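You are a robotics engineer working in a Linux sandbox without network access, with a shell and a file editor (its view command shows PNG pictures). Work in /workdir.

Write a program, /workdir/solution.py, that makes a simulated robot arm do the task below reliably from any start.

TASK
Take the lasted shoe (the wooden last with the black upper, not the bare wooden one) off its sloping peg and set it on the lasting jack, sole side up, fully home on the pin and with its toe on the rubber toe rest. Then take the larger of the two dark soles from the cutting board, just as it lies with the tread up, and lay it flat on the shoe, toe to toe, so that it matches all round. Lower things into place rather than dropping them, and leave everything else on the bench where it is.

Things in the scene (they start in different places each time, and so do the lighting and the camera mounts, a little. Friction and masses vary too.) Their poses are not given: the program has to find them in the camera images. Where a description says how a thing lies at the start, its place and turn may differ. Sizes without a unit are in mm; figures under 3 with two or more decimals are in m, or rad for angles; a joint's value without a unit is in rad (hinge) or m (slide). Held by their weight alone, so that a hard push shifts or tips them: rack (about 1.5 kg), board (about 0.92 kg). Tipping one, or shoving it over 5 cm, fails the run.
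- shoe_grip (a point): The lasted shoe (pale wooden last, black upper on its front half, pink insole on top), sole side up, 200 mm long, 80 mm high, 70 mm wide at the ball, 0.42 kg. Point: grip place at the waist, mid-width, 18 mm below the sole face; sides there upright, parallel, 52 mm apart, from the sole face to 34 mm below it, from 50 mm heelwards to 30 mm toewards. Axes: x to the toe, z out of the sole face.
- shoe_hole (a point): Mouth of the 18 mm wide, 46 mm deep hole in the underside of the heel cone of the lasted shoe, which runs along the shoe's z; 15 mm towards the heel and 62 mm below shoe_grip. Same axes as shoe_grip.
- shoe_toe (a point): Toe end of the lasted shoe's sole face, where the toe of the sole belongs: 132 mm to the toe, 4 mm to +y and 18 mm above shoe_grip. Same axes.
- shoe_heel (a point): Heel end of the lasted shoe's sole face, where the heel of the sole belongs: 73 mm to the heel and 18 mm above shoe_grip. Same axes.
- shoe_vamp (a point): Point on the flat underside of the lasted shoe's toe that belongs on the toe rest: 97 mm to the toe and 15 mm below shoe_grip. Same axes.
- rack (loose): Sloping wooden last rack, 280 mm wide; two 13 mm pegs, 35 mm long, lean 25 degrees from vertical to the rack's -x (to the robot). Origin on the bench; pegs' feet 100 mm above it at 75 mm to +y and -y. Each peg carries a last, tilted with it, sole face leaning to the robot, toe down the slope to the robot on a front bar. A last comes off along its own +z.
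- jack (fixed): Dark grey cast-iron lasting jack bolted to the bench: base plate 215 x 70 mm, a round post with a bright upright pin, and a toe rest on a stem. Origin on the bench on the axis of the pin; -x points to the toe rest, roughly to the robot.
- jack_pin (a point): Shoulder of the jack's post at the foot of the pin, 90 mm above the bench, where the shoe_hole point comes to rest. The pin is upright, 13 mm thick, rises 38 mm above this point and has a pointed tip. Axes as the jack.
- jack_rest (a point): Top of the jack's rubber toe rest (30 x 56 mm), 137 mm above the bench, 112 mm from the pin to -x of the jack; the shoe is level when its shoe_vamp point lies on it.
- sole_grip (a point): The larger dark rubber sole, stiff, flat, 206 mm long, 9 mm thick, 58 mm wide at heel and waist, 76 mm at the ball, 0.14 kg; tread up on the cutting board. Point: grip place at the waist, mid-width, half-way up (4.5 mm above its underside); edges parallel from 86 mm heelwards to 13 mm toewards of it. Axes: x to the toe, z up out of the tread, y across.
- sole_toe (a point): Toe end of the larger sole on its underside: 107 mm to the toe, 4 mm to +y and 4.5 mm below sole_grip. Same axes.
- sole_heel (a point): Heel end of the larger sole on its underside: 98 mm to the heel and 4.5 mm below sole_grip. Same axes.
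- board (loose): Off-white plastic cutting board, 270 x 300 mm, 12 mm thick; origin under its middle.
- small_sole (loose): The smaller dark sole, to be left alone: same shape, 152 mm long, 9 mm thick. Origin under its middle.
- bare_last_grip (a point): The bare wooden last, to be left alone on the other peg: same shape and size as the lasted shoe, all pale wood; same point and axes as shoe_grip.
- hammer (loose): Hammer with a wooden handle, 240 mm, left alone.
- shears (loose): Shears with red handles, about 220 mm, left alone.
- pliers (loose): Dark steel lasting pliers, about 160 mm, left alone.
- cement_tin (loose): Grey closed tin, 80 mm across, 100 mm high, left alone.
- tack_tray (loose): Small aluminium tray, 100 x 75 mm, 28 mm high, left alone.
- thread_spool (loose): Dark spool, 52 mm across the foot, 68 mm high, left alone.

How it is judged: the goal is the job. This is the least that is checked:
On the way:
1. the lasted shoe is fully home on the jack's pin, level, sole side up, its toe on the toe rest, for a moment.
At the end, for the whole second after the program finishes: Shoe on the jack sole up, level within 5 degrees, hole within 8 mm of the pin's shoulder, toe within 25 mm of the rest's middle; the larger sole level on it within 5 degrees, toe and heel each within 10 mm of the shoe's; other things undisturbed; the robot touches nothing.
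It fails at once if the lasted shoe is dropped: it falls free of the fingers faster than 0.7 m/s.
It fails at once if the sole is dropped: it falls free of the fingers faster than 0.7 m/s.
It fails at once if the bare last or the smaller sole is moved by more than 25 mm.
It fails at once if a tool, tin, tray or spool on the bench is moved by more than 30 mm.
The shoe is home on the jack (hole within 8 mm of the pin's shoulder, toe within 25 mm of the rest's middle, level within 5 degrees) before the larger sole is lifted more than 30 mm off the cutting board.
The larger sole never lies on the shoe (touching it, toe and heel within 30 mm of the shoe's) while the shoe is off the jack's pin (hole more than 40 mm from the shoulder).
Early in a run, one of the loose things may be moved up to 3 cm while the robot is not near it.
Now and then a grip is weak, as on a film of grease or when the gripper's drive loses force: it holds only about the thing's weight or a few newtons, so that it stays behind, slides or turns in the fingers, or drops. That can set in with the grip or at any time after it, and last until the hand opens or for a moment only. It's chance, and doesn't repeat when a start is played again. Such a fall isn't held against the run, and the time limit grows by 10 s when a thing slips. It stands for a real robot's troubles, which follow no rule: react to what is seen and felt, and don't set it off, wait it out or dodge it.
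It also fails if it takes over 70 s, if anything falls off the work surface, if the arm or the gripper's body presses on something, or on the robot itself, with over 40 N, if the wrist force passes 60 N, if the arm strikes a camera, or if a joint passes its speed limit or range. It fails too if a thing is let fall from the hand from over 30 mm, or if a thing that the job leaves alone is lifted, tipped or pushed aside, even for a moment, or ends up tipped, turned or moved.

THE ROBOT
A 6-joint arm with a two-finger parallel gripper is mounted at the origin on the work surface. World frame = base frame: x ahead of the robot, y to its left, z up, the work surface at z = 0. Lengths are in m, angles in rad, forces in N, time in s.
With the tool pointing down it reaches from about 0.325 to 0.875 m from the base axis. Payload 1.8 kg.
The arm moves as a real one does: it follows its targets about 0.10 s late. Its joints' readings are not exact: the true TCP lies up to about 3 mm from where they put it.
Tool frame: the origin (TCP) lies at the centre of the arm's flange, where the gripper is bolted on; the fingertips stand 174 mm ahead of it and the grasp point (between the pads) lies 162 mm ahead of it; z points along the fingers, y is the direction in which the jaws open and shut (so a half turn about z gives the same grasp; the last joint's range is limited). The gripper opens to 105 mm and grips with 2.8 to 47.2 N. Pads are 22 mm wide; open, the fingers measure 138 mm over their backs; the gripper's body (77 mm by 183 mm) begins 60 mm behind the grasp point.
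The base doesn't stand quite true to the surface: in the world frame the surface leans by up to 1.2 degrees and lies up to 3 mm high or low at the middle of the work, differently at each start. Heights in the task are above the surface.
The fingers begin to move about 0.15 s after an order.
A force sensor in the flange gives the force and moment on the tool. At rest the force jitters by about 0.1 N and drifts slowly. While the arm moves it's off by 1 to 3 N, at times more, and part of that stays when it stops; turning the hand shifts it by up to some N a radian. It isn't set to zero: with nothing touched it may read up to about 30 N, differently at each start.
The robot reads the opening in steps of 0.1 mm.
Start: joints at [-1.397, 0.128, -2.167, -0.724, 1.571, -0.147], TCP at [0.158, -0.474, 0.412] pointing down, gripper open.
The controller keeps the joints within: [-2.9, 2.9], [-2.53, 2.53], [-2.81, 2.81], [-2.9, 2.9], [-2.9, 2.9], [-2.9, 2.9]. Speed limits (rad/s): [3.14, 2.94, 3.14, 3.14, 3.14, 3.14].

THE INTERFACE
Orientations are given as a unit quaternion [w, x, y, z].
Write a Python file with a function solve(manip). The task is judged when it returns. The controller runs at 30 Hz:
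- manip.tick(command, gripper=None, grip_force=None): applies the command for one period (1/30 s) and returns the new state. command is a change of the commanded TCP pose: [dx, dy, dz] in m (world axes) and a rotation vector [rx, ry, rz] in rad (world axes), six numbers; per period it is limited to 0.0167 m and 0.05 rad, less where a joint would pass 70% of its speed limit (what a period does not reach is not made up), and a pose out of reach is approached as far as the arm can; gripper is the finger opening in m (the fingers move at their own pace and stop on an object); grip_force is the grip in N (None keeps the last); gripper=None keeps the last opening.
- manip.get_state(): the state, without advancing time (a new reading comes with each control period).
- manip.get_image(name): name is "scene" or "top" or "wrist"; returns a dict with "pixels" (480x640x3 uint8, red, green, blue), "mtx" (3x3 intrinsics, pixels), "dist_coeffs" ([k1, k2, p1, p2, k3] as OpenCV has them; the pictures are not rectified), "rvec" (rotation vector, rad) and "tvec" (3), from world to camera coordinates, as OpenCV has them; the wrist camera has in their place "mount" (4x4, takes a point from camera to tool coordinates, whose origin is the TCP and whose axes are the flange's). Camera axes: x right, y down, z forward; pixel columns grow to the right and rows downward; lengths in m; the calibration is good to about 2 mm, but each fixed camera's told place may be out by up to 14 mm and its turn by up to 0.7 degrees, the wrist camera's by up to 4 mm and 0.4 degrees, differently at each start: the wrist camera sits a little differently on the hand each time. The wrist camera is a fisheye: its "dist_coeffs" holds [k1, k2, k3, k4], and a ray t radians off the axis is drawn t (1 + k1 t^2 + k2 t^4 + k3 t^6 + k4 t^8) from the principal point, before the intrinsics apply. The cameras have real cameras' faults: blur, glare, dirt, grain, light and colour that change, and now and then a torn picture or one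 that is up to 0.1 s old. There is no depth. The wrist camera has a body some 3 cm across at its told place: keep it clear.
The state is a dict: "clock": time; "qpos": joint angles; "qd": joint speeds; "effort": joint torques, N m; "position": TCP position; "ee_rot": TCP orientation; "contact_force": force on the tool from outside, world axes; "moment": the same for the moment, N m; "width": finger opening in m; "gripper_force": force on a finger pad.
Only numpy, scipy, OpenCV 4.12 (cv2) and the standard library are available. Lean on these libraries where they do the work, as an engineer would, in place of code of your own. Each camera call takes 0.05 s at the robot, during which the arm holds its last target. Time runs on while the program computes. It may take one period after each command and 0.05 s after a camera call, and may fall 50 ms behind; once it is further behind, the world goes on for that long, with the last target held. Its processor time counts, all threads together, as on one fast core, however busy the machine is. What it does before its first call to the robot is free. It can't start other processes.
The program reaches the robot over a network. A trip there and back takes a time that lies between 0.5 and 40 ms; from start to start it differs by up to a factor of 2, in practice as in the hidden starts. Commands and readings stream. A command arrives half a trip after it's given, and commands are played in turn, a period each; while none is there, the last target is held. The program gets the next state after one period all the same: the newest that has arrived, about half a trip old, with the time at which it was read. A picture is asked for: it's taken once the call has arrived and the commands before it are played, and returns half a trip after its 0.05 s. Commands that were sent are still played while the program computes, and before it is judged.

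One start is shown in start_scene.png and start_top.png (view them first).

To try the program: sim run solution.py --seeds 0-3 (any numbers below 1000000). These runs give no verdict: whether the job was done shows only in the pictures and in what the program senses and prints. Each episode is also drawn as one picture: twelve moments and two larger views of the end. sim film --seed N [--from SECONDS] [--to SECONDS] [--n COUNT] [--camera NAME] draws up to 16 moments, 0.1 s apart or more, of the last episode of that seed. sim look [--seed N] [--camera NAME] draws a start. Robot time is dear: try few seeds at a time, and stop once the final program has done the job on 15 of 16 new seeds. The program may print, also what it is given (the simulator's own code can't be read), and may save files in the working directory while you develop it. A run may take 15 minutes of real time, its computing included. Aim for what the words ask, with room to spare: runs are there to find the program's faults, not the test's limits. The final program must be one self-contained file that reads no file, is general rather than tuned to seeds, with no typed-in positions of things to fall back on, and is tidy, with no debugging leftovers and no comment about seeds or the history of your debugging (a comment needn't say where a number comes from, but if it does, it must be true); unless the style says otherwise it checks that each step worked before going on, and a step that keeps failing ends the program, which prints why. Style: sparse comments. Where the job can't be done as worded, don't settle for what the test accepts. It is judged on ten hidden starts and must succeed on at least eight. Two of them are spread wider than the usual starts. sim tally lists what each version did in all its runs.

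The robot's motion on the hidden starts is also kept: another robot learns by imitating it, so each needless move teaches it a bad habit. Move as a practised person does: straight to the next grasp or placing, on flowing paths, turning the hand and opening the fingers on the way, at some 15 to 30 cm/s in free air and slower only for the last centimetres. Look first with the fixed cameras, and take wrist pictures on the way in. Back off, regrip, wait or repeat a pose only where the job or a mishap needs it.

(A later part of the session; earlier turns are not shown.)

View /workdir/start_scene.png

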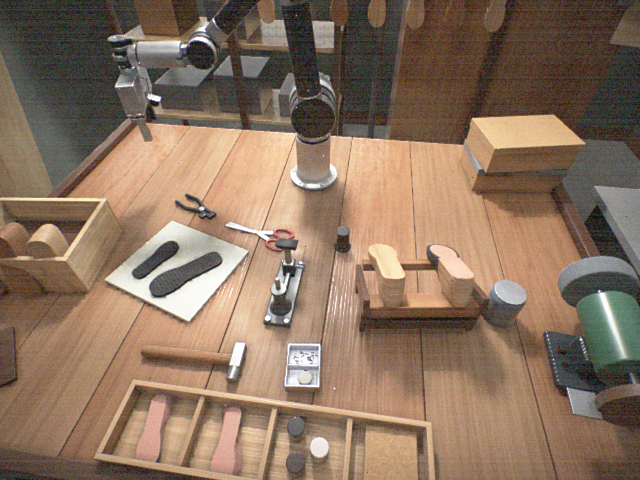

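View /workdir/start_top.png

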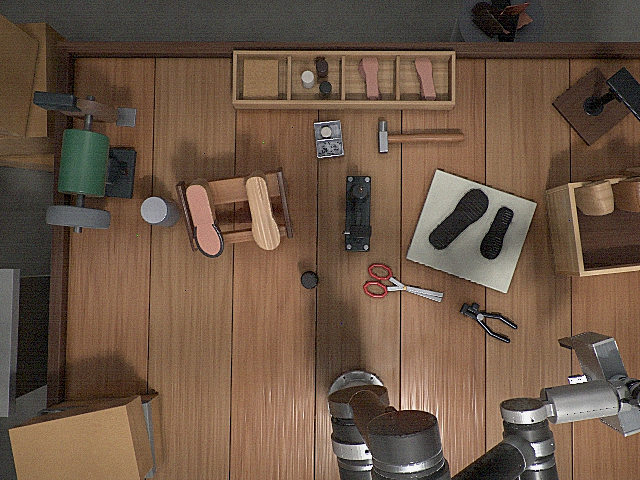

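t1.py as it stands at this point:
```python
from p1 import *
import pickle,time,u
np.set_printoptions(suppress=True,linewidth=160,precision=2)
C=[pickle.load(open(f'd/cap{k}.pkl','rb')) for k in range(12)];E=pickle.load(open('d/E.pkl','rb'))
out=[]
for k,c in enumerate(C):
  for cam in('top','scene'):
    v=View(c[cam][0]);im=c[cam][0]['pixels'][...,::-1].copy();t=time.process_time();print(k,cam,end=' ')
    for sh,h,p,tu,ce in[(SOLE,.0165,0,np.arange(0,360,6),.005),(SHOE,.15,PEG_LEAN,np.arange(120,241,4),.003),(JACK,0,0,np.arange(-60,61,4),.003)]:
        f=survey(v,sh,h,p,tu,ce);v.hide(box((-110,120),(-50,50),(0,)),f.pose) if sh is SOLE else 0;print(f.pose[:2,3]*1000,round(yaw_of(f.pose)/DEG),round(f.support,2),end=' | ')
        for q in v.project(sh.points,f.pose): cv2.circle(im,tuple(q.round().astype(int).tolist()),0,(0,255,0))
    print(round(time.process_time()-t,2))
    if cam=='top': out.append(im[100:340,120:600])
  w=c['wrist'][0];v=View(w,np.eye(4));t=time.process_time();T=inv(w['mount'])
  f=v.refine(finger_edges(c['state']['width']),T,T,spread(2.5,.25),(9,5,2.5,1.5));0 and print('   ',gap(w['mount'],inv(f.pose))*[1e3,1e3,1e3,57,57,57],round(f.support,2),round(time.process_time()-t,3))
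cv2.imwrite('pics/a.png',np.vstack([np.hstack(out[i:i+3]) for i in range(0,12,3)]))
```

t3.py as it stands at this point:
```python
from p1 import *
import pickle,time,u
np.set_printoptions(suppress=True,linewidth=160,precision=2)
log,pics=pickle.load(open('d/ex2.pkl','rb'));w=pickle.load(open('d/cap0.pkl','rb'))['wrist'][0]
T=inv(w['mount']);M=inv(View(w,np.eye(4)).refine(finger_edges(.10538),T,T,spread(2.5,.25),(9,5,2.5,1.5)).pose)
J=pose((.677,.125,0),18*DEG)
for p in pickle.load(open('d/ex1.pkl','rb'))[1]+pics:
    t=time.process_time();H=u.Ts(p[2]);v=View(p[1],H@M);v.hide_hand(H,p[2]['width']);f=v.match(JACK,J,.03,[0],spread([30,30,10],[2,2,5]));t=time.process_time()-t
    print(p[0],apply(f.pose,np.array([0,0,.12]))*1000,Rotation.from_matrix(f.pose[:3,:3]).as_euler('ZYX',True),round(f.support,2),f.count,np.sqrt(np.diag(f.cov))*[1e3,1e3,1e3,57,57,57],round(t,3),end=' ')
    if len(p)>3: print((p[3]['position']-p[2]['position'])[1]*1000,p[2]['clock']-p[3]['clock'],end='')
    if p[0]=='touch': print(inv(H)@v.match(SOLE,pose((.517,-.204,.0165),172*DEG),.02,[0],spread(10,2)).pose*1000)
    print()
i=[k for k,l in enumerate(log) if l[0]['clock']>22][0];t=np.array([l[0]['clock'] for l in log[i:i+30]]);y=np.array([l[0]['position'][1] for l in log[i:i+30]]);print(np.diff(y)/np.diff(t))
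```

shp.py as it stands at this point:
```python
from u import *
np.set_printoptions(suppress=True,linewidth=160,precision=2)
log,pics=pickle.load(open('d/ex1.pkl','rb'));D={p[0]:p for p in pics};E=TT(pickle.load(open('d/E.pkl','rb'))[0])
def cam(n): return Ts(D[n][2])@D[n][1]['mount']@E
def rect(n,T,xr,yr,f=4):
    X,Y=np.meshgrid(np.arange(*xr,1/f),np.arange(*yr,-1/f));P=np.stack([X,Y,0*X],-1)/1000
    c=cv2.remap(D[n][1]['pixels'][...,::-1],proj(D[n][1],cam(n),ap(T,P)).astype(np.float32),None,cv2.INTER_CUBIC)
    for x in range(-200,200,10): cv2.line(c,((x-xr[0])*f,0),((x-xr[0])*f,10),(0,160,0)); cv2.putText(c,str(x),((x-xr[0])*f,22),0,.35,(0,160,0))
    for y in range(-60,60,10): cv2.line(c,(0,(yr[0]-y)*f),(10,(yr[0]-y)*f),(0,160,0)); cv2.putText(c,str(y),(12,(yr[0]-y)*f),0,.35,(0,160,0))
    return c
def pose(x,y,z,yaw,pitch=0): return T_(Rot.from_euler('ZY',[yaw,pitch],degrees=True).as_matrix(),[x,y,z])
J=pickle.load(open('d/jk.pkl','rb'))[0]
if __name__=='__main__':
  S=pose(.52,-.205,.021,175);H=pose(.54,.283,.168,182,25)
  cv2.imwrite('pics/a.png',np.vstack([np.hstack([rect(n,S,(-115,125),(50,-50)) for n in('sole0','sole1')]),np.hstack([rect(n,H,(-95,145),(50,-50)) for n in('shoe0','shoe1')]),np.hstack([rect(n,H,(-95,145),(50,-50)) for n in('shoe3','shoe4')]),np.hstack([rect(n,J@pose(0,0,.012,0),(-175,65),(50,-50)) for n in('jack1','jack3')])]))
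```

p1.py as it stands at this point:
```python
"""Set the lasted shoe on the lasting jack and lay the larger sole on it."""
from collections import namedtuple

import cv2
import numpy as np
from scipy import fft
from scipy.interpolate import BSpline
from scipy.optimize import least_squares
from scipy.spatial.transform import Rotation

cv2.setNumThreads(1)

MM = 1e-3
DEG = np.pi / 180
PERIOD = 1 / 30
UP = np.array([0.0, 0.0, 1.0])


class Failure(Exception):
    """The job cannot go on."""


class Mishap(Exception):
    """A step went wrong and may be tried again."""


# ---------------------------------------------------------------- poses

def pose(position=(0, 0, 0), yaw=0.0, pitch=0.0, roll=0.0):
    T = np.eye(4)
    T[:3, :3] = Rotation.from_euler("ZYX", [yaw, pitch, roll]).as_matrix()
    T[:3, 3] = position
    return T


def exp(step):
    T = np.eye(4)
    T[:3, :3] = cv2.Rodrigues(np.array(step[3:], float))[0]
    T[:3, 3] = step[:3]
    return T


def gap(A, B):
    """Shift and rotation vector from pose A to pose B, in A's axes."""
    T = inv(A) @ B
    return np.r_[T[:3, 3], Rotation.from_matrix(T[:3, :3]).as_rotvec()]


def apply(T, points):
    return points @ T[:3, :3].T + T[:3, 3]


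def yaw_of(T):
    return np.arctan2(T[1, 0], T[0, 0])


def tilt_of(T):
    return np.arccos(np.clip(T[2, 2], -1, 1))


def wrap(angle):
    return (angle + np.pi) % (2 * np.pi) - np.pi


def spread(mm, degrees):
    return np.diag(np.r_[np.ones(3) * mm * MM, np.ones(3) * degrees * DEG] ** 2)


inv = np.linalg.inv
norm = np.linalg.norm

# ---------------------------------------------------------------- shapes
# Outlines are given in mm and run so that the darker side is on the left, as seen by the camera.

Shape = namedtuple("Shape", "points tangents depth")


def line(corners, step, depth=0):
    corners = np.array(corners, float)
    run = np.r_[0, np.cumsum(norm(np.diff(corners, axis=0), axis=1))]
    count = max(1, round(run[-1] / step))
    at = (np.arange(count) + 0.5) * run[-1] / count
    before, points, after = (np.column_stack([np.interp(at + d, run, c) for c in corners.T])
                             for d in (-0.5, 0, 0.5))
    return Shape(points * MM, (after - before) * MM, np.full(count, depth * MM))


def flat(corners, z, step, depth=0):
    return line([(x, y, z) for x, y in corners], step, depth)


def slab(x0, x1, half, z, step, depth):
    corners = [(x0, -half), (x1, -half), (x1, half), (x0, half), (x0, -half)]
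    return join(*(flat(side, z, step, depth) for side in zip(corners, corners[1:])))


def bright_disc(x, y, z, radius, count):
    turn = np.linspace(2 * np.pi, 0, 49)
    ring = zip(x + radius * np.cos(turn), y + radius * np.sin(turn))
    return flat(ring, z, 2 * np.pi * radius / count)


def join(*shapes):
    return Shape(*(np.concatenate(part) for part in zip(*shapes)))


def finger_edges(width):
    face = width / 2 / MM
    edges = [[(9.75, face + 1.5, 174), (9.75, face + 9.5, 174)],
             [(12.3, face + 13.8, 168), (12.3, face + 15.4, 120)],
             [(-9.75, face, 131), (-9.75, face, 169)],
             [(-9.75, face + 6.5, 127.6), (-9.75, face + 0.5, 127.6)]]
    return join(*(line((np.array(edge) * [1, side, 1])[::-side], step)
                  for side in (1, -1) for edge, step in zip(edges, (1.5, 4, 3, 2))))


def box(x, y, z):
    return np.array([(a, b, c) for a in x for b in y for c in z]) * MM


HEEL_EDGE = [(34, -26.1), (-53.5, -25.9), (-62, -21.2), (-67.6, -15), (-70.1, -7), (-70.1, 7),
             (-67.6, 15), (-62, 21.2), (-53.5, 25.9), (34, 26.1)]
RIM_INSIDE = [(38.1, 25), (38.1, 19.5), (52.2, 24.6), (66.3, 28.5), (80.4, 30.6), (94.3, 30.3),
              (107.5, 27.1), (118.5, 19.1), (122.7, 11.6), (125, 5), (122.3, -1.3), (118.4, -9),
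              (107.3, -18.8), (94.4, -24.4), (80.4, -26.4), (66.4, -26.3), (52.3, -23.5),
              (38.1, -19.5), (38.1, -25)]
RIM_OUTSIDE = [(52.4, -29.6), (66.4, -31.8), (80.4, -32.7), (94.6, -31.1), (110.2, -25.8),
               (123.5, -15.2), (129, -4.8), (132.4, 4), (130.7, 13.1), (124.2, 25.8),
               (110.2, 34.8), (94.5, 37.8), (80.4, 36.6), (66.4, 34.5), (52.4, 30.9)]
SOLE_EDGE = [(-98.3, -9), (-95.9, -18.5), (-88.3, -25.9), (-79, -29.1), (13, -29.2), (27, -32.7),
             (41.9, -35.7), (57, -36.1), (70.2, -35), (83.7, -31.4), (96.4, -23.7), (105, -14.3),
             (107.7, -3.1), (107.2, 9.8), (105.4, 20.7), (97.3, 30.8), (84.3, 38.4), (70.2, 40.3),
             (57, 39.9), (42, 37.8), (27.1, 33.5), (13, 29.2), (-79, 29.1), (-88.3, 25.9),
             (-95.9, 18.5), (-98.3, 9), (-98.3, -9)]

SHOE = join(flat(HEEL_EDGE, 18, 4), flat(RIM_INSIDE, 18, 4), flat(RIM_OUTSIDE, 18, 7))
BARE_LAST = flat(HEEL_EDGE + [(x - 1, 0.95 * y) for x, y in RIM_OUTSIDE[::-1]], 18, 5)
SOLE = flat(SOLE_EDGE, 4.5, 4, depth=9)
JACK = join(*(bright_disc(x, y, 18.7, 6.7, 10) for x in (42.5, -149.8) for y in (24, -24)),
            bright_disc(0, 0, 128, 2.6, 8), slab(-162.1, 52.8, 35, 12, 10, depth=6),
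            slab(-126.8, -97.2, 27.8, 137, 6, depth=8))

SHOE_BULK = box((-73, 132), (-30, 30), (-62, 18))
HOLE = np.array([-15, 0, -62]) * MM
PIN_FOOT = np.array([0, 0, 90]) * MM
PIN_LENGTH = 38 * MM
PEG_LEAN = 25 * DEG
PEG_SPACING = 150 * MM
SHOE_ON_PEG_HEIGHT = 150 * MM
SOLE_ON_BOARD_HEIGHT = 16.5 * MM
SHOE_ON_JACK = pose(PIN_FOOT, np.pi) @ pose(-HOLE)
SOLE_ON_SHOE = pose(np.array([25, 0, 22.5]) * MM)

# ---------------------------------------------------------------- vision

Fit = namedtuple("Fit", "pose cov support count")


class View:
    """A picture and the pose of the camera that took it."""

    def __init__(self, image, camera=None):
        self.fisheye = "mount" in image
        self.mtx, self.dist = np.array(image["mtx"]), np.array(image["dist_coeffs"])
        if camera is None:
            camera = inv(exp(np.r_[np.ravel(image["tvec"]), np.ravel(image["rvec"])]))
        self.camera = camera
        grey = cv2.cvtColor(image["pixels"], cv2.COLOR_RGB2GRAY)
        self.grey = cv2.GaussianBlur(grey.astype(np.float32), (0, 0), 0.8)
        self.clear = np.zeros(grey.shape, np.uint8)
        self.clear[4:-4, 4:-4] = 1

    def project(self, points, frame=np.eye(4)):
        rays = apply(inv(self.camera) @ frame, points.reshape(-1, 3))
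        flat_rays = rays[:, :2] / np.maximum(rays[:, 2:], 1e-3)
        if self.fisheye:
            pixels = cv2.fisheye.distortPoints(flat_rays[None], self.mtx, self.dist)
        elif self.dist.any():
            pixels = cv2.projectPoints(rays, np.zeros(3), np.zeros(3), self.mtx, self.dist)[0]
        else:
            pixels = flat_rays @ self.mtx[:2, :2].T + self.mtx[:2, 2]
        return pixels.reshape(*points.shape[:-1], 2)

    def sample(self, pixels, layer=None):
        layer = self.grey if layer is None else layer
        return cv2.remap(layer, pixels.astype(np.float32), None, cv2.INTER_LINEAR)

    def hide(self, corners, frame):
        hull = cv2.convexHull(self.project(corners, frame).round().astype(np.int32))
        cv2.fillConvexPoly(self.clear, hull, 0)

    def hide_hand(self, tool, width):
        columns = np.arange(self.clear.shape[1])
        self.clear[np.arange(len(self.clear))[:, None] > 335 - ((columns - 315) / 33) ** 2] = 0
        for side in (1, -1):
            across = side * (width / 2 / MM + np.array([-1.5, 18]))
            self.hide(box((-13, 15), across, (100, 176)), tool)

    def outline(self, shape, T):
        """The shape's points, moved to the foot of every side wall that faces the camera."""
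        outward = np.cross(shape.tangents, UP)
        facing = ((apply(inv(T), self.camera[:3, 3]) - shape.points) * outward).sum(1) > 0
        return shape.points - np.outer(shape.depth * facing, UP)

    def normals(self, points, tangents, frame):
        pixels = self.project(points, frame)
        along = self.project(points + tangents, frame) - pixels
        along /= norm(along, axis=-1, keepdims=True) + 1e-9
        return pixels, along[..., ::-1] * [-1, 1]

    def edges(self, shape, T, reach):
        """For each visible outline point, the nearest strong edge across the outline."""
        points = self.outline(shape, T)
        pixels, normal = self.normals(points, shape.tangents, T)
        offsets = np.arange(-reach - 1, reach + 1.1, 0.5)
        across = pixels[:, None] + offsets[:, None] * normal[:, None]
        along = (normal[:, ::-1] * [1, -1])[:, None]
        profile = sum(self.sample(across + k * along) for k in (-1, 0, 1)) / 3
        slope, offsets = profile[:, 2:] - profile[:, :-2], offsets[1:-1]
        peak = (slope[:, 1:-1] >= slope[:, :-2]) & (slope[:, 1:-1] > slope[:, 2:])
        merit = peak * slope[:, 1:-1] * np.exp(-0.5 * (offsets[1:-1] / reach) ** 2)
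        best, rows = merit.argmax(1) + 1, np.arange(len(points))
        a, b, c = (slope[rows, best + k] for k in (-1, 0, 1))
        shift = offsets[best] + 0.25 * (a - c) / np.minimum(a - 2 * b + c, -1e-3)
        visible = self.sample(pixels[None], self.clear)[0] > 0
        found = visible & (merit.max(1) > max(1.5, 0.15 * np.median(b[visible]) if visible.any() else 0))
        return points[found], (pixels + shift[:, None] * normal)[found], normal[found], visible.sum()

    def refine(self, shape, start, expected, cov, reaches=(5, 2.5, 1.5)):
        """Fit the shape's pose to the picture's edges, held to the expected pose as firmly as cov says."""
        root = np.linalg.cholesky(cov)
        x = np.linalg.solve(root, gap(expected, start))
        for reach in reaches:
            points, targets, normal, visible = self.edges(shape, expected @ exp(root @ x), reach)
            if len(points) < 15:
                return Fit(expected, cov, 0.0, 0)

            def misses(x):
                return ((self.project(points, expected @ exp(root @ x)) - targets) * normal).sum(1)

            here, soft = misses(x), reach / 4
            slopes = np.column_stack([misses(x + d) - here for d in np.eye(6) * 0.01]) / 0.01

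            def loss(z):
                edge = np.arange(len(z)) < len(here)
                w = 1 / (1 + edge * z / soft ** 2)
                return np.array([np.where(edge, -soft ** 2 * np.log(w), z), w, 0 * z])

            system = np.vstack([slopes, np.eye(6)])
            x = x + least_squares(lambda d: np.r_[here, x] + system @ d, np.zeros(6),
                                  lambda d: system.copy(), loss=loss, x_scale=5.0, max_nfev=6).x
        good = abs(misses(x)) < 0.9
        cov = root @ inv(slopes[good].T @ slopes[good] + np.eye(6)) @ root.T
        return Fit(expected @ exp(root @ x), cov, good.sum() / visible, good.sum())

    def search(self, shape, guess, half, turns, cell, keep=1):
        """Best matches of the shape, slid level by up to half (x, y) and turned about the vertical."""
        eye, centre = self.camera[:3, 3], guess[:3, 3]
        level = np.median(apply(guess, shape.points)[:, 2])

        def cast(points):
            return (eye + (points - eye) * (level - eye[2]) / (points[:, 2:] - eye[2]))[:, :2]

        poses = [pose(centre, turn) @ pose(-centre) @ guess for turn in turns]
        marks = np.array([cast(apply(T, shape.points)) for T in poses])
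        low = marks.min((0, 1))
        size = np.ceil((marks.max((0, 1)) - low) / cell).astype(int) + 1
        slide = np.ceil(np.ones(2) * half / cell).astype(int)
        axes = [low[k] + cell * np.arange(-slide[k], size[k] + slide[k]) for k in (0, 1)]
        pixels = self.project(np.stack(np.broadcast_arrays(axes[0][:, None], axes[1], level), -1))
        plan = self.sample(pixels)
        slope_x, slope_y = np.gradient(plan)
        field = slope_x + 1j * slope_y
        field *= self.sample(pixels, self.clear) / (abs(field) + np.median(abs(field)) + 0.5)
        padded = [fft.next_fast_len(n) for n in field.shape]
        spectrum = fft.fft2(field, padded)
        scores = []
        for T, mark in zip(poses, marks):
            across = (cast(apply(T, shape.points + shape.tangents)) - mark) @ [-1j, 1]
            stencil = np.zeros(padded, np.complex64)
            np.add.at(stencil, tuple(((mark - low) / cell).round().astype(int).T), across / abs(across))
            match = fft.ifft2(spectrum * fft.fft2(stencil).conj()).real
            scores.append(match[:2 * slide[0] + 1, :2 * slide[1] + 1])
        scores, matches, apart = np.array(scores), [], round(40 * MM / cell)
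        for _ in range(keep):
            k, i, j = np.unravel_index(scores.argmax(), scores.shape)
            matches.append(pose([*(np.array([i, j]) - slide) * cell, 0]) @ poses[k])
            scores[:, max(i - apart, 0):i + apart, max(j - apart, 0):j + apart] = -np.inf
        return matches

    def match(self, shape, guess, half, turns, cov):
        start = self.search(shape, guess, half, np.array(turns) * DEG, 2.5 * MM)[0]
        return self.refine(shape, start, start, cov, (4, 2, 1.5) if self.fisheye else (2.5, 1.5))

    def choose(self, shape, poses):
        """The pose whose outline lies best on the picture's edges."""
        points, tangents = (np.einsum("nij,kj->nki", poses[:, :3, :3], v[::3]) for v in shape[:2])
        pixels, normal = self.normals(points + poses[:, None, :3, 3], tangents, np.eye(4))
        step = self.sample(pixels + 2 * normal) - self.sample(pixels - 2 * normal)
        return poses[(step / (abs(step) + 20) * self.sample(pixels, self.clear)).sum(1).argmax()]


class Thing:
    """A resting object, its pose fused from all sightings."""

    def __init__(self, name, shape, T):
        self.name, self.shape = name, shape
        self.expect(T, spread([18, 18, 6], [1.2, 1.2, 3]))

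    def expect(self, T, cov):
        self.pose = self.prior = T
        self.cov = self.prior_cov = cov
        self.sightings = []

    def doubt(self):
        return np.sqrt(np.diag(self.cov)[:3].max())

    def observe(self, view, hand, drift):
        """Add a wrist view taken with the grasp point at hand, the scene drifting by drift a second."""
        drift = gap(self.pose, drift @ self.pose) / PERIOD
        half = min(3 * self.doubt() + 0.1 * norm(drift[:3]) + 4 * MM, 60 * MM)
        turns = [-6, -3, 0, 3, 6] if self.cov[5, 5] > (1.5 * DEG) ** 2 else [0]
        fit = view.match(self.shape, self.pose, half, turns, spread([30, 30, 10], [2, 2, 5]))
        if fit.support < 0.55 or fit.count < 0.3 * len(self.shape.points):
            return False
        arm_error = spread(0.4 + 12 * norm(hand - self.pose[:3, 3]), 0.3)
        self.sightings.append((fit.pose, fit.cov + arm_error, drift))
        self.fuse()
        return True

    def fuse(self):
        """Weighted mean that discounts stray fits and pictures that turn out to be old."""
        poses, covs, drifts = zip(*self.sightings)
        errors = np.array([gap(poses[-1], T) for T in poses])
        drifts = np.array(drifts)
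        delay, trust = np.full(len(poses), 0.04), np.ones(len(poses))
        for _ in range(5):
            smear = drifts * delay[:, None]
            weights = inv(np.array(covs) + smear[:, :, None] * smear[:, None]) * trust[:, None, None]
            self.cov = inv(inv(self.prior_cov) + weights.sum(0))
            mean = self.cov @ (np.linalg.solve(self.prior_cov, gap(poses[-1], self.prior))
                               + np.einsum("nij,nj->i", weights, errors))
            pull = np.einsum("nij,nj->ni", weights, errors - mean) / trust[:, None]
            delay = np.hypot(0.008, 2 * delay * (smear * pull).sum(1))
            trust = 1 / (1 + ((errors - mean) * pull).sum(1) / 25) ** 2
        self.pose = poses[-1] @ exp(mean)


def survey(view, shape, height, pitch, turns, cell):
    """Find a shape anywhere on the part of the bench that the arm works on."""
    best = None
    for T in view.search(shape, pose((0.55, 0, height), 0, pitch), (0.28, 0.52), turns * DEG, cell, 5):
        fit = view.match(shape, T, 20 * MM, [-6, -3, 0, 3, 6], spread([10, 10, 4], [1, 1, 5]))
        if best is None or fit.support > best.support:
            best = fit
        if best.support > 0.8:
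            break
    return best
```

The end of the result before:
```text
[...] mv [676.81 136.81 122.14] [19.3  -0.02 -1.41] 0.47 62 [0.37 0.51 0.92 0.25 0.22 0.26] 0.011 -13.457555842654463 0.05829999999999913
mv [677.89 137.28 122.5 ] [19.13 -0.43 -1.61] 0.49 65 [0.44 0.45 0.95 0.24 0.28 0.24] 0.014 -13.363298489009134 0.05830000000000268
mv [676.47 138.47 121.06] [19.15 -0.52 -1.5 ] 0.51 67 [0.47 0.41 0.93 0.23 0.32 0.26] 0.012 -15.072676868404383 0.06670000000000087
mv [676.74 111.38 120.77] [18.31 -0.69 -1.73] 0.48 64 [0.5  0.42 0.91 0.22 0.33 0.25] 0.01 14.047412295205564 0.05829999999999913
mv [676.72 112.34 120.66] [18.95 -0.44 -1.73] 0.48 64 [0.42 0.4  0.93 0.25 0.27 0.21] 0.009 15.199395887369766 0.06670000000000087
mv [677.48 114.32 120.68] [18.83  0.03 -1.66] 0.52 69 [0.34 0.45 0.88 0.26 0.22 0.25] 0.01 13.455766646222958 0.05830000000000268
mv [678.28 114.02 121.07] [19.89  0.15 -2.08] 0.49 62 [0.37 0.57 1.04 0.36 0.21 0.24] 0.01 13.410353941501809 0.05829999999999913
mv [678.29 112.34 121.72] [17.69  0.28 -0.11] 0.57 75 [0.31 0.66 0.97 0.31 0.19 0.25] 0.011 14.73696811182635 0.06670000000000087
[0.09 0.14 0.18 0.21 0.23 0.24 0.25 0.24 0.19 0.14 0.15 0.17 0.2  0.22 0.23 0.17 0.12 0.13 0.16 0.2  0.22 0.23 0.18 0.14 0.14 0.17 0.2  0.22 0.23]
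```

```bash
cd /workdir; cat > t4.py <<'E'
from p1 import *
import pickle,time,u
np.set_printoptions(suppress=True,linewidth=160,precision=2)
log,pics=pickle.load(open('d/ex2.pkl','rb'));w=pickle.load(open('d/cap0.pkl','rb'))['wrist'][0]
T=inv(w['mount']);M=inv(View(w,np.eye(4)).refine(finger_edges(.10538),T,T,spread(2.5,.25),(9,5,2.5,1.5)).pose)
J=pose((.677,.125,0),18*DEG);rows=[[],[]]
for k,p in enumerate(pickle.load(open('d/ex1.pkl','rb'))[1]+pics):
  if p[0][:4] in('sole','w105','w60','w20','pre','touc'): continue
  for ch in(0,1):
    H=u.Ts(p[2]);v=View(p[1],H@M);v.hide_hand(H,p[2]['width'])
    if ch: v.grey=cv2.GaussianBlur(p[1]['pixels'][...,0].astype(np.float32),(0,0),.8)
    f=v.match(JACK,J,.03,[0],spread([30,30,10],[2,2,5]))
    print(p[0],apply(f.pose,np.array([0,0,.12]))*1000,Rotation.from_matrix(f.pose[:3,:3]).as_euler('ZYX',True),round(f.support,2),end='\n' if ch else ' | ')
    if p[0] in('jack1','jack2','jack4','j80') or k==25:
        P,tg,n,_=v.edges(JACK,f.pose,1.5);uv=v.project(v.outline(JACK,f.pose),f.pose);c=uv.mean(0);rows[ch].append(u.draw(p[1],[uv,tg],(int(c[0]-45),int(c[1]-105),90,210),4))
cv2.imwrite('pics/a.png',np.vstack([np.hstack(r) for r in rows]))
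E
python3 t4.py
```

View /workdir/pics/a.png

```text
jack0 [678.56 125.58 122.18] [17.74 -0.1   0.57] 0.66 | jack0 [678.54 125.63 122.1 ] [17.75 -0.12  0.46] 0.73
jack1 [676.49 125.5  121.15] [19.12 -0.58 -0.11] 0.52 | jack1 [677.01 125.06 121.43] [17.81 -0.23  0.81] 0.65
jack2 [675.94 125.68 121.94] [18.76 -0.39 -0.59] 0.54 | jack2 [676.66 124.52 122.16] [17.78 -0.23  0.92] 0.7
jack3 [677.67 124.62 121.03] [19.46  0.18 -0.37] 0.66 | jack3 [677.59 122.92 120.34] [17.51 -0.03  1.51] 0.78
jack4 [675.57 124.56 120.27] [17.83 -0.18  1.23] 0.61 | jack4 [675.63 124.59 120.24] [17.72 -0.14  1.3 ] 0.65
shoe0 [674.57 125.31 120.88] [17.79 -0.07  1.32] 0.77 | shoe0 [674.63 125.17 120.69] [17.82 -0.07  1.39] 0.78
shoe1 [675.07 123.08 120.15] [17.69 -0.11  1.53] 0.77 | shoe1 [674.99 123.25 120.42] [17.72 -0.11  1.57] 0.82
shoe2 [675.01 124.58 120.67] [17.8  -0.19  1.36] 0.77 | shoe2 [675.02 124.53 120.69] [17.83 -0.19  1.42] 0.8
shoe2c [674.6  124.48 120.24] [17.85 -0.17  1.33] 0.77 | shoe2c [674.65 124.28 120.19] [17.84 -0.18  1.41] 0.8
shoe3 [674.7  123.69 118.9 ] [17.85  0.4   1.39] 0.61 | shoe3 [674.82 123.51 118.56] [17.78  0.44  1.35] 0.67
shoe4 [675.43 123.96 120.87] [17.77 -0.09  1.19] 0.77 | shoe4 [675.53 123.76 120.61] [17.76 -0.07  1.21] 0.79
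j80 [676.41 124.88 121.  ] [18.01  0.05 -1.18] 0.48 | j80 [675.97 125.44 120.85] [18.31 -0.16 -0.25] 0.57
j-60 [676.67 124.69 121.49] [18.97 -0.39 -0.45] 0.51 | j-60 [676.52 124.83 121.4 ] [19.05 -0.52 -0.34] 0.55
jt [675.75 124.8  122.46] [17.98 -0.08  1.21] 0.7 | jt [675.8  124.73 122.48] [17.95 -0.07  1.17] 0.74
js [680.29 124.74 123.04] [17.93  0.17  0.76] 0.75 | js [680.2  125.02 122.84] [17.92  0.15  0.62] 0.77
mv [678.74 137.74 122.88] [18.33  0.15  0.15] 0.59 | mv [678.7  137.81 122.79] [18.33  0.1   0.12] 0.61
mv [678.08 138.61 121.91] [18.43  0.07  0.62] 0.51 | mv [677.97 138.7  121.54] [18.32 -0.03  0.67] 0.54
mv [676.81 136.81 122.14] [19.3  -0.02 -1.41] 0.47 | mv [676.61 136.52 121.08] [18.5  -0.2   0.62] 0.58
mv [677.89 137.28 122.5 ] [19.13 -0.43 -1.61] 0.49 | mv [677.51 138.16 122.22] [19.54 -0.45 -1.42] 0.48
mv [676.47 138.47 121.06] [19.15 -0.52 -1.5 ] 0.51 | mv [676.31 140.48 121.53] [18.44 -0.06 -1.12] 0.48
mv [676.74 111.38 120.77] [18.31 -0.69 -1.73] 0.48 | mv [676.68 112.1  120.91] [18.57 -0.48 -1.29] 0.47
mv [676.72 112.34 120.66] [18.95 -0.44 -1.73] 0.48 | mv [676.8  112.51 120.82] [19.04 -0.34 -1.46] 0.5
mv [677.48 114.32 120.68] [18.83  0.03 -1.66] 0.52 | mv [678.01 113.1  120.99] [17.95 -0.   -0.14] 0.54
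mv [678.28 114.02 121.07] [19.89  0.15 -2.08] 0.49 | mv [678.48 113.11 120.45] [17.69  0.03  0.53] 0.54
mv [678.29 112.34 121.72] [17.69  0.28 -0.11] 0.57 | mv [678.24 112.41 121.55] [17.64  0.21 -0.23] 0.64
```

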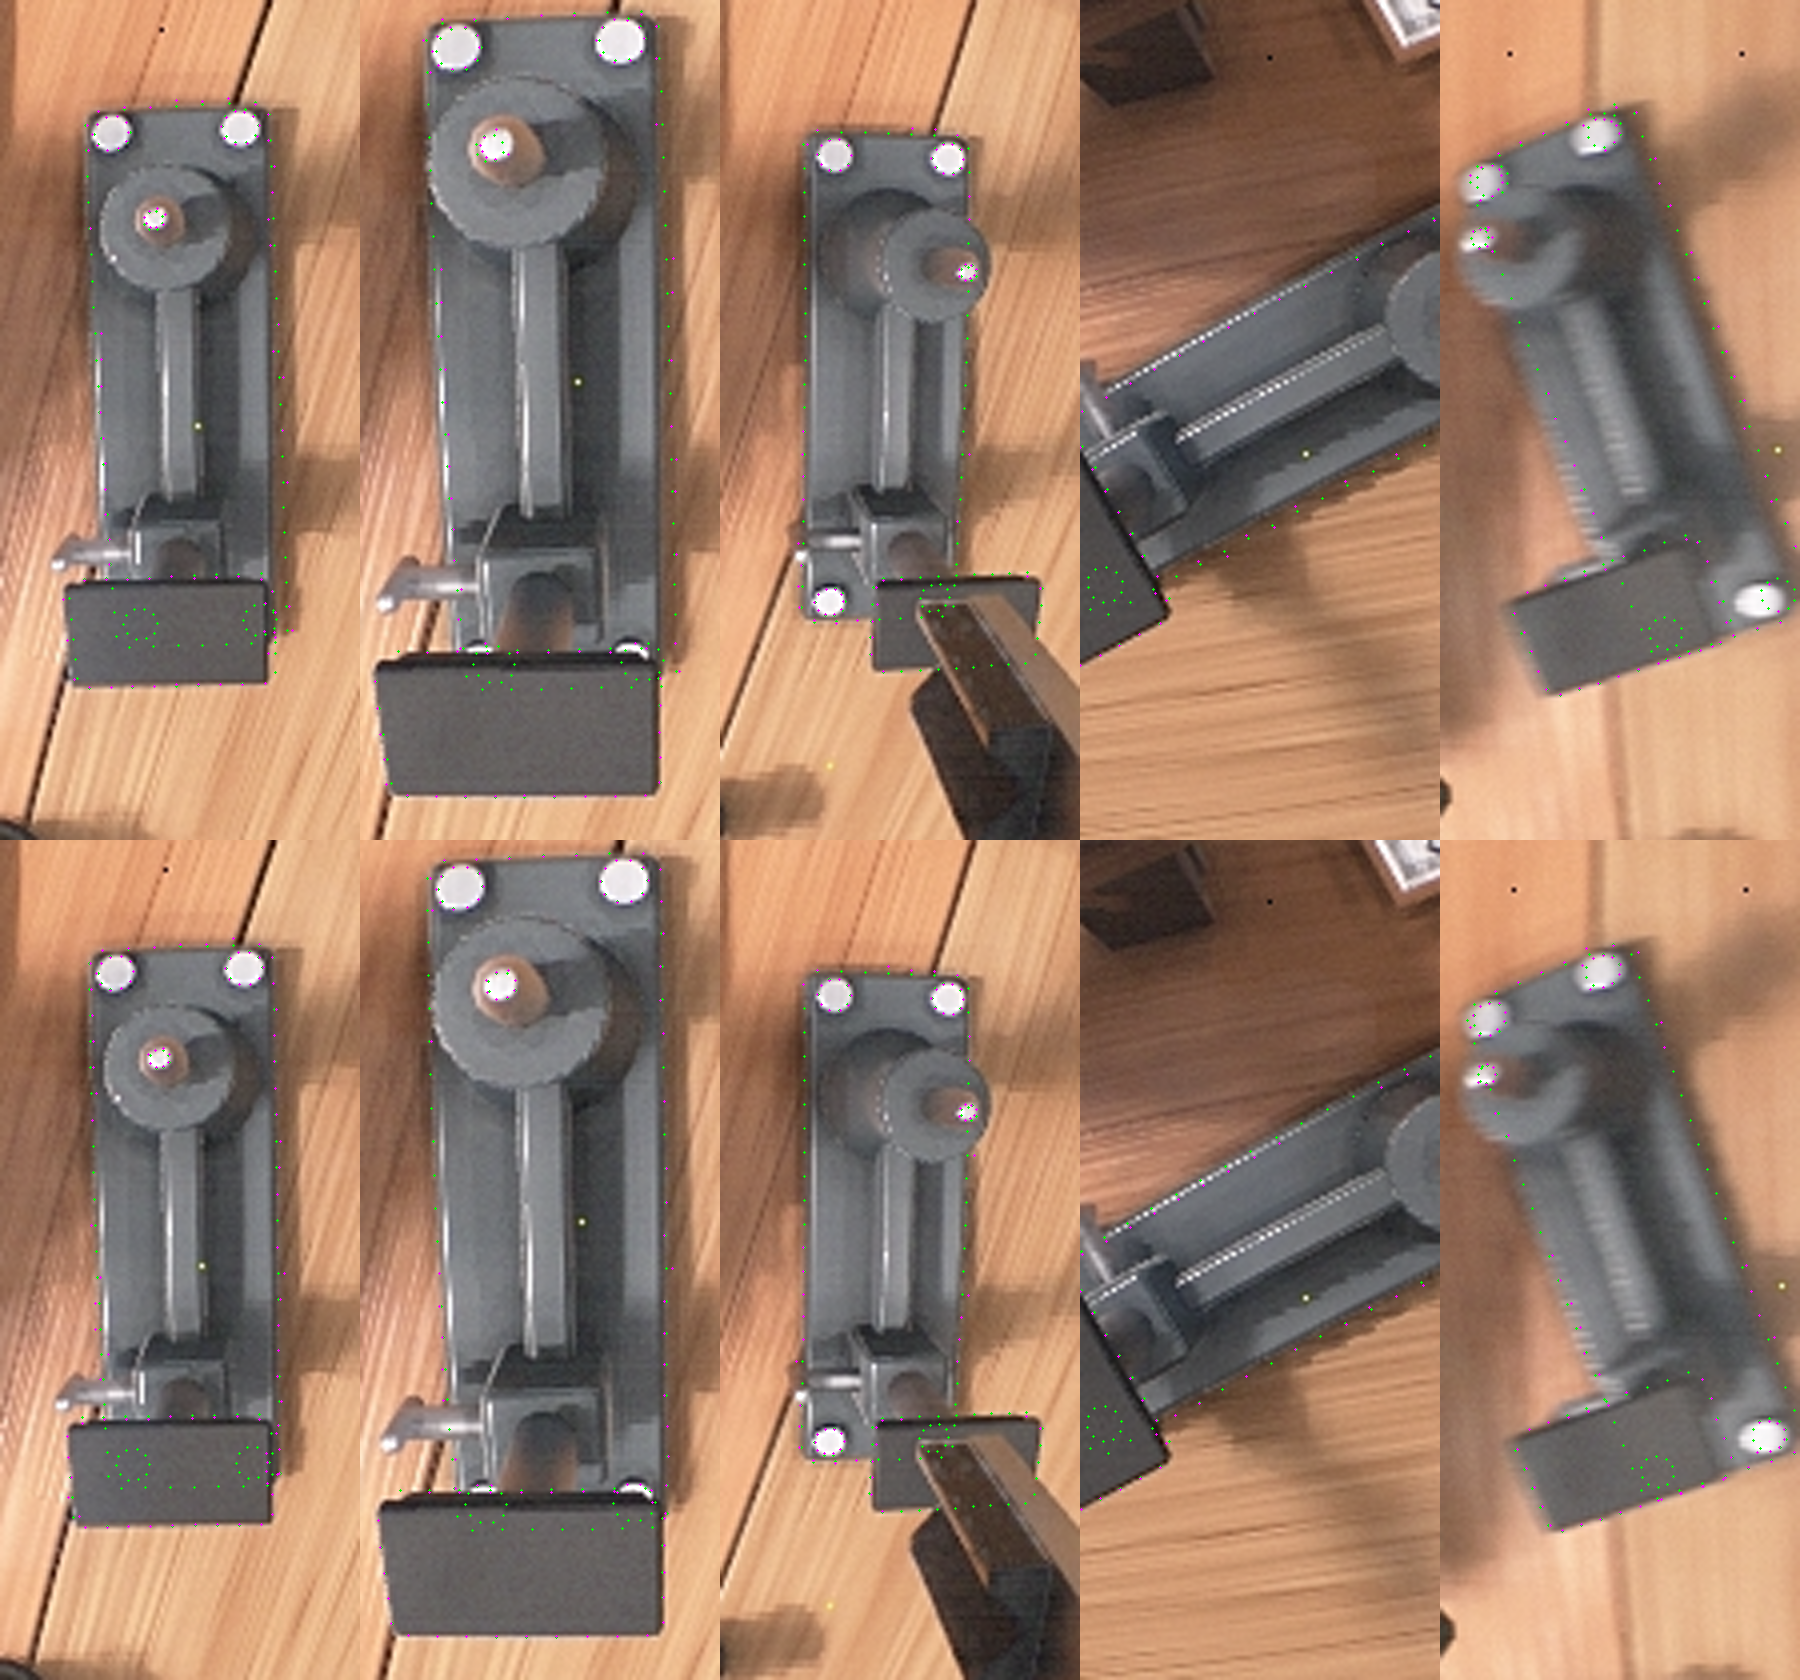

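```bash
cd /workdir; python3 - <<'E'
s=open('p1.py').read()
s=s.replace('Shape = namedtuple("Shape", "points tangents depth")','''GREY, REDNESS = (0.3, 0.5, 0.2), (1.4, 0.0, -0.5)
# depth: height of the wall under each point; tone: colour weights; roofs: own parts that hide lower ones
Shape = namedtuple("Shape", "points tangents depth tone roofs", defaults=(GREY, ()))''')
s=s.replace("""def join(*shapes):
    return Shape(*(np.concatenate(part) for part in zip(*shapes)))""","""def join(*shapes, **looks):
    return Shape(*(np.concatenate([shape[k] for shape in shapes]) for k in range(3)), **looks)""")
s=s.replace("(1.5, 4, 3, 2))))","(1.5, 4, 3, 2))), tone=REDNESS)")
s=s.replace("137, 6, depth=8))","137, 6, depth=8), tone=REDNESS,\n            roofs=np.array([(-112, 17, 30, 136), (-112, 14, 14, 60), (0, 16, 16, 90), (0, 14, 14, 50)]) * MM)")
s=s.replace("""        grey = cv2.cvtColor(image["pixels"], cv2.COLOR_RGB2GRAY)
        self.grey = cv2.GaussianBlur(grey.astype(np.float32), (0, 0), 0.8)
        self.clear = np.zeros(grey.shape, np.uint8)""","""        self.colour = cv2.GaussianBlur(image["pixels"].astype(np.float32), (5, 5), 0.8)
        self.clear = np.zeros(self.colour.shape[:2], np.uint8)""")
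s=s.replace("""    def sample(self, pixels, layer=None):
        layer = self.grey if layer is None else layer
        return cv2.remap(layer, pixels.astype(np.float32), None, cv2.INTER_LINEAR)
""","""    def sample(self, pixels, tone):
        colour = cv2.remap(self.colour, pixels.astype(np.float32), None, cv2.INTER_LINEAR)
        return 24 * np.sqrt(np.maximum(colour @ np.float32(tone), -10) + 20)

    def shows(self, pixels):
        return cv2.remap(self.clear, pixels.astype(np.float32), None, cv2.INTER_NEAREST) > 0
""")
s=s.replace("self.sample(pixels, self.clear)","self.shows(pixels)").replace("self.sample(pixels[None], self.clear)[0] > 0","self.shows(pixels[None])[0] & exposed")
s=s.replace("k * along)","k * along, shape.tone)").replace("plan = self.sample(pixels)","plan = self.sample(pixels, shape.tone)").replace("2 * normal)","2 * normal, shape.tone)")
a=s.index("    def outline(");b=s.index("    def normals(")
s=s[:a]+'''    def outline(self, shape, T):
        """The shape's points, moved to the foot of walls that face the camera, and which it can see."""
        eye = apply(inv(T), self.camera[:3, 3])
        facing = ((eye - shape.points) * np.cross(shape.tangents, UP)).sum(1) > 0
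        exposed = np.ones(len(facing), bool)
        for x, half_x, half_y, z in shape.roofs:
            through = eye + (shape.points - eye) * (z - eye[2]) / (shape.points[:, 2:] - eye[2])
            exposed &= (shape.points[:, 2] > z) | (abs(through[:, :2] - [x, 0]) > [half_x, half_y]).any(1)
        return shape.points - np.outer(shape.depth * facing, UP), exposed

'''+s[b:]
s=s.replace("points = self.outline(shape, T)","points, exposed = self.outline(shape, T)")
open('p1.py','w').write(s)
s=open('t4.py').read()
s=s.replace("    if ch: v.grey=cv2.GaussianBlur(p[1]['pixels'][...,0].astype(np.float32),(0,0),.8)\n","    JK=JACK._replace(tone=(1.8,0,-1.1)) if ch else JACK\n").replace("match(JACK","match(JK").replace("v.outline(JACK,f.pose)","v.outline(JACK,f.pose)[0]")
open('t4.py','w').write(s)
E
export OMP_NUM_THREADS=1; python3 t4.py; sed -i 's/0 and print/print/' t1.py; python3 t1.py
```

```text
jack0 [678.27 126.03 121.16] [17.77 -0.17  0.3 ] 0.83 | jack0 [678.08 126.4  120.78] [17.81 -0.23  0.26] 0.86
jack1 [677.09 125.02 120.48] [17.76 -0.13  0.87] 0.81 | jack1 [676.98 125.18 120.15] [17.86 -0.11  0.81] 0.86
jack2 [676.56 124.59 121.43] [17.83 -0.22  0.92] 0.86 | jack2 [676.21 124.51 121.17] [17.81 -0.36  0.92] 0.84
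jack3 [677.25 123.67 119.51] [17.5  -0.02  1.3 ] 0.78 | jack3 [677.21 124.04 119.32] [17.5  -0.03  1.15] 0.75
jack4 [675.72 124.5  119.56] [17.76 -0.15  1.36] 0.78 | jack4 [675.82 124.48 119.03] [17.71 -0.11  1.26] 0.87
shoe0 [675.35 124.36 118.88] [17.89 -0.15  1.72] 0.87 | shoe0 [675.62 123.66 118.26] [17.9  -0.17  1.99] 0.84
shoe1 [675.53 122.62 119.03] [17.75 -0.14  1.78] 0.9 | shoe1 [675.7  122.29 118.69] [17.74 -0.2   1.85] 0.87
shoe2 [675.49 123.91 119.29] [17.9  -0.22  1.62] 0.88 | shoe2 [675.65 123.43 119.03] [17.89 -0.28  1.82] 0.83
shoe2c [675.16 123.62 118.73] [17.91 -0.21  1.63] 0.86 | shoe2c [675.27 123.31 118.51] [17.95 -0.26  1.75] 0.83
shoe3 [674.98 123.75 117.81] [17.82  0.33  1.36] 0.75 | shoe3 [674.76 124.14 118.39] [17.88  0.26  1.17] 0.74
shoe4 [675.93 123.1  118.88] [17.8  -0.13  1.45] 0.83 | shoe4 [676.16 122.71 118.54] [17.8  -0.17  1.6 ] 0.84
j80 [676.39 124.98 120.19] [17.87  0.08  0.53] 0.79 | j80 [676.46 124.93 120.05] [17.79  0.13  0.69] 0.81
j-60 [676.73 124.97 120.67] [18.46 -0.33 -0.07] 0.72 | j-60 [677.12 124.3  120.66] [17.81 -0.15  0.8 ] 0.8
jt [676.07 124.7  121.43] [17.9  -0.06  1.12] 0.87 | jt [676.13 124.7  121.08] [17.91 -0.03  1.16] 0.88
js [680.   125.37 121.97] [17.94  0.1   0.47] 0.81 | js [679.92 125.61 121.75] [17.93  0.    0.48] 0.79
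mv [678.36 138.35 121.4 ] [18.27  0.08 -0.07] 0.74 | mv [678.28 138.61 121.41] [18.29 -0.03  0.09] 0.77
mv [677.77 138.76 120.66] [18.19 -0.14  0.57] 0.68 | mv [677.58 139.1  120.48] [18.21 -0.25  0.63] 0.67
mv [676.58 136.54 119.99] [18.39 -0.22  0.66] 0.7 | mv [676.5  136.86 120.06] [18.6  -0.24  0.87] 0.7
mv [677.61 136.6  120.25] [18.51 -0.56  0.37] 0.55 | mv [677.67 136.76 120.45] [18.58 -0.51  0.79] 0.67
mv [676.46 141.16 121.09] [18.51  0.14 -0.94] 0.6 | mv [676.49 141.1  120.63] [18.46  0.2  -0.68] 0.58
mv [677.12 110.63 119.98] [17.08 -0.36  0.55] 0.6 | mv [677.17 110.43 119.61] [17.02 -0.31  0.62] 0.61
mv [677.2  110.29 119.11] [17.66 -0.35  0.41] 0.58 | mv [677.47 110.32 119.41] [17.68 -0.17  0.77] 0.62
mv [677.81 112.84 119.37] [17.65 -0.19  0.18] 0.68 | mv [677.93 112.88 119.36] [17.61 -0.2   0.52] 0.74
mv [678.31 112.85 119.49] [17.48 -0.1   0.38] 0.66 | mv [678.26 112.98 119.39] [17.36 -0.19  0.46] 0.73
mv [678.12 112.54 120.82] [17.6   0.16 -0.28] 0.77 | mv [678.08 112.69 120.71] [17.7   0.06 -0.04] 0.81
0 top [ 521.91 -206.86] 172 1.0 | [555.77 287.86] -179 0.94 | [685.21 124.19] 18 0.85 | 0.46
0 scene [ 499.78 -210.78] 172 1.0 | [529.48 288.15] -178 0.92 | [664.95 123.27] 18 0.88 | 0.42
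    [-1.53 -2.26 -1.05  0.03  0.    0.17] 0.98 0.01
1 top [ 540.66 -288.4 ] 176 0.98 | [490.6  288.13] 178 0.93 | [626.03 -11.46] 0 0.93 | 0.3
1 scene [ 563.12 -305.46] 177 0.98 | [513.54 267.52] 178 0.89 | [649.15 -29.2 ] 0 0.8 | 0.24
    [ 2.29 -1.55 -1.57  0.04  0.07  0.17] 0.97 0.008
2 top [ 577.64 -194.13] -171 1.0 | [591.64 257.87] -160 0.74 | [531.31  57.11] 34 0.97 | 0.26
2 scene [ 577.37 -202.63] -170 1.0 | [593.64 259.81] -159 0.92 | [529.69  52.33] 35 0.77 | 0.29
    [-0.27  1.53 -4.28 -0.04  0.    0.17] 0.92 0.01
3 top [ 588.71 -271.82] -175 0.97 | [570.08 313.94] -162 0.92 | [547.05 -35.9 ] 28 0.93 | 0.27
3 scene [ 590.13 -258.32] -174 1.0 | [572.43 323.17] -162 0.93 | [552.12 -24.21] 28 0.85 | 0.31
    [-0.53 -0.29 -0.31 -0.04  0.01  0.07] 0.97 0.015
4 top [ 585.43 -190.89] -176 1.0 | [601.66 307.5 ] -177 0.91 | [573.12  12.67] 6 0.9 | 0.28
4 scene [ 574.05 -176.52] -175 0.89 | [584.79 313.4 ] -177 0.92 | [562.23  22.48] 6 0.8 | 0.29
    [-0.78 -2.56 -3.04  0.02 -0.05 -0.06] 0.97 0.009
5 top [ 518.13 -245.56] -165 0.99 | [485.56 421.89] -155 0.94 | [668.2  110.69] 36 0.87 | 0.25
5 scene [ 526.   -256.22] -164 1.0 | [476.98 418.61] -154 0.84 | [672.94 105.63] 37 0.84 | 0.31
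    [-1.14  3.07 -2.82 -0.07 -0.03 -0.04] 0.91 0.009
6 top [ 559.79 -322.21] -177 1.0 | [474.76 404.61] -162 0.7 | [597.12 -84.1 ] 13 0.95 | 0.31
6 scene [ 568.21 -316.41] -177 1.0 | [525.15 264.18] -159 0.58 | [607.46 -78.15] 13 0.87 | 0.3
    [-1.4  -1.04  1.4  -0.05 -0.03  0.07] 0.97 0.009
7 top [ 497.49 -350.63] -26 1.0 | [498.97 298.04] -166 0.85 | [691.54 -12.04] 12 0.95 | 0.28
7 scene [ 483.43 -340.14] -25 1.0 | [730.86 102.26] -180 0.62 | [680.21  -3.84] 12 0.9 | 0.35
    [ 0.6  -0.43 -1.06 -0.02  0.04  0.11] 0.95 0.015
8 top [ 520.98 -297.46] -19 1.0 | [561.14 228.61] -151 0.86 | [550.24 -84.37] 8 0.89 | 0.37
8 scene [ 533.35 -292.59] -18 0.94 | [584.7  230.63] -151 0.84 | [567.53 -79.08] 8 0.71 | 0.29
    [ 1.11 -1.15 -1.24 -0.03  0.   -0.1 ] 0.91 0.01
9 top [ 503.34 -376.41] -15 1.0 | [558.32 227.43] -154 0.94 | [548.98 -32.79] -1 0.95 | 0.28
9 scene [ 485.85 -373.24] -13 1.0 | [542.56 226.71] -154 0.91 | [532.36 -30.97] 0 0.82 | 0.37
    [-1.82 -0.48 -0.88 -0.09 -0.04  0.05] 0.98 0.015
10 top [ 473.67 -392.47] 9 1.0 | [439.96 320.15] -173 0.89 | [522.38 -60.3 ] -3 0.95 | 0.3
10 scene [ 480.53 -404.02] 9 1.0 | [451.63 310.65] -172 0.85 | [533.93 -68.66] -3 0.81 | 0.32
    [-1.23 -2.43 -3.88  0.05 -0.07 -0.06] 0.98 0.014
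11 top [ 504.3  -211.94] 176 1.0 | [596.63 325.33] 166 0.73 | [634.54 -47.  ] 4 0.91 | 0.34
11 scene [ 508.92 -204.01] 177 1.0 | [598.4  342.72] 171 0.62 | [641.73 -37.32] 4 0.83 | 0.28
    [ 2.12 -1.56 -4.07  0.01  0.09  0.17] 0.98 0.011
```

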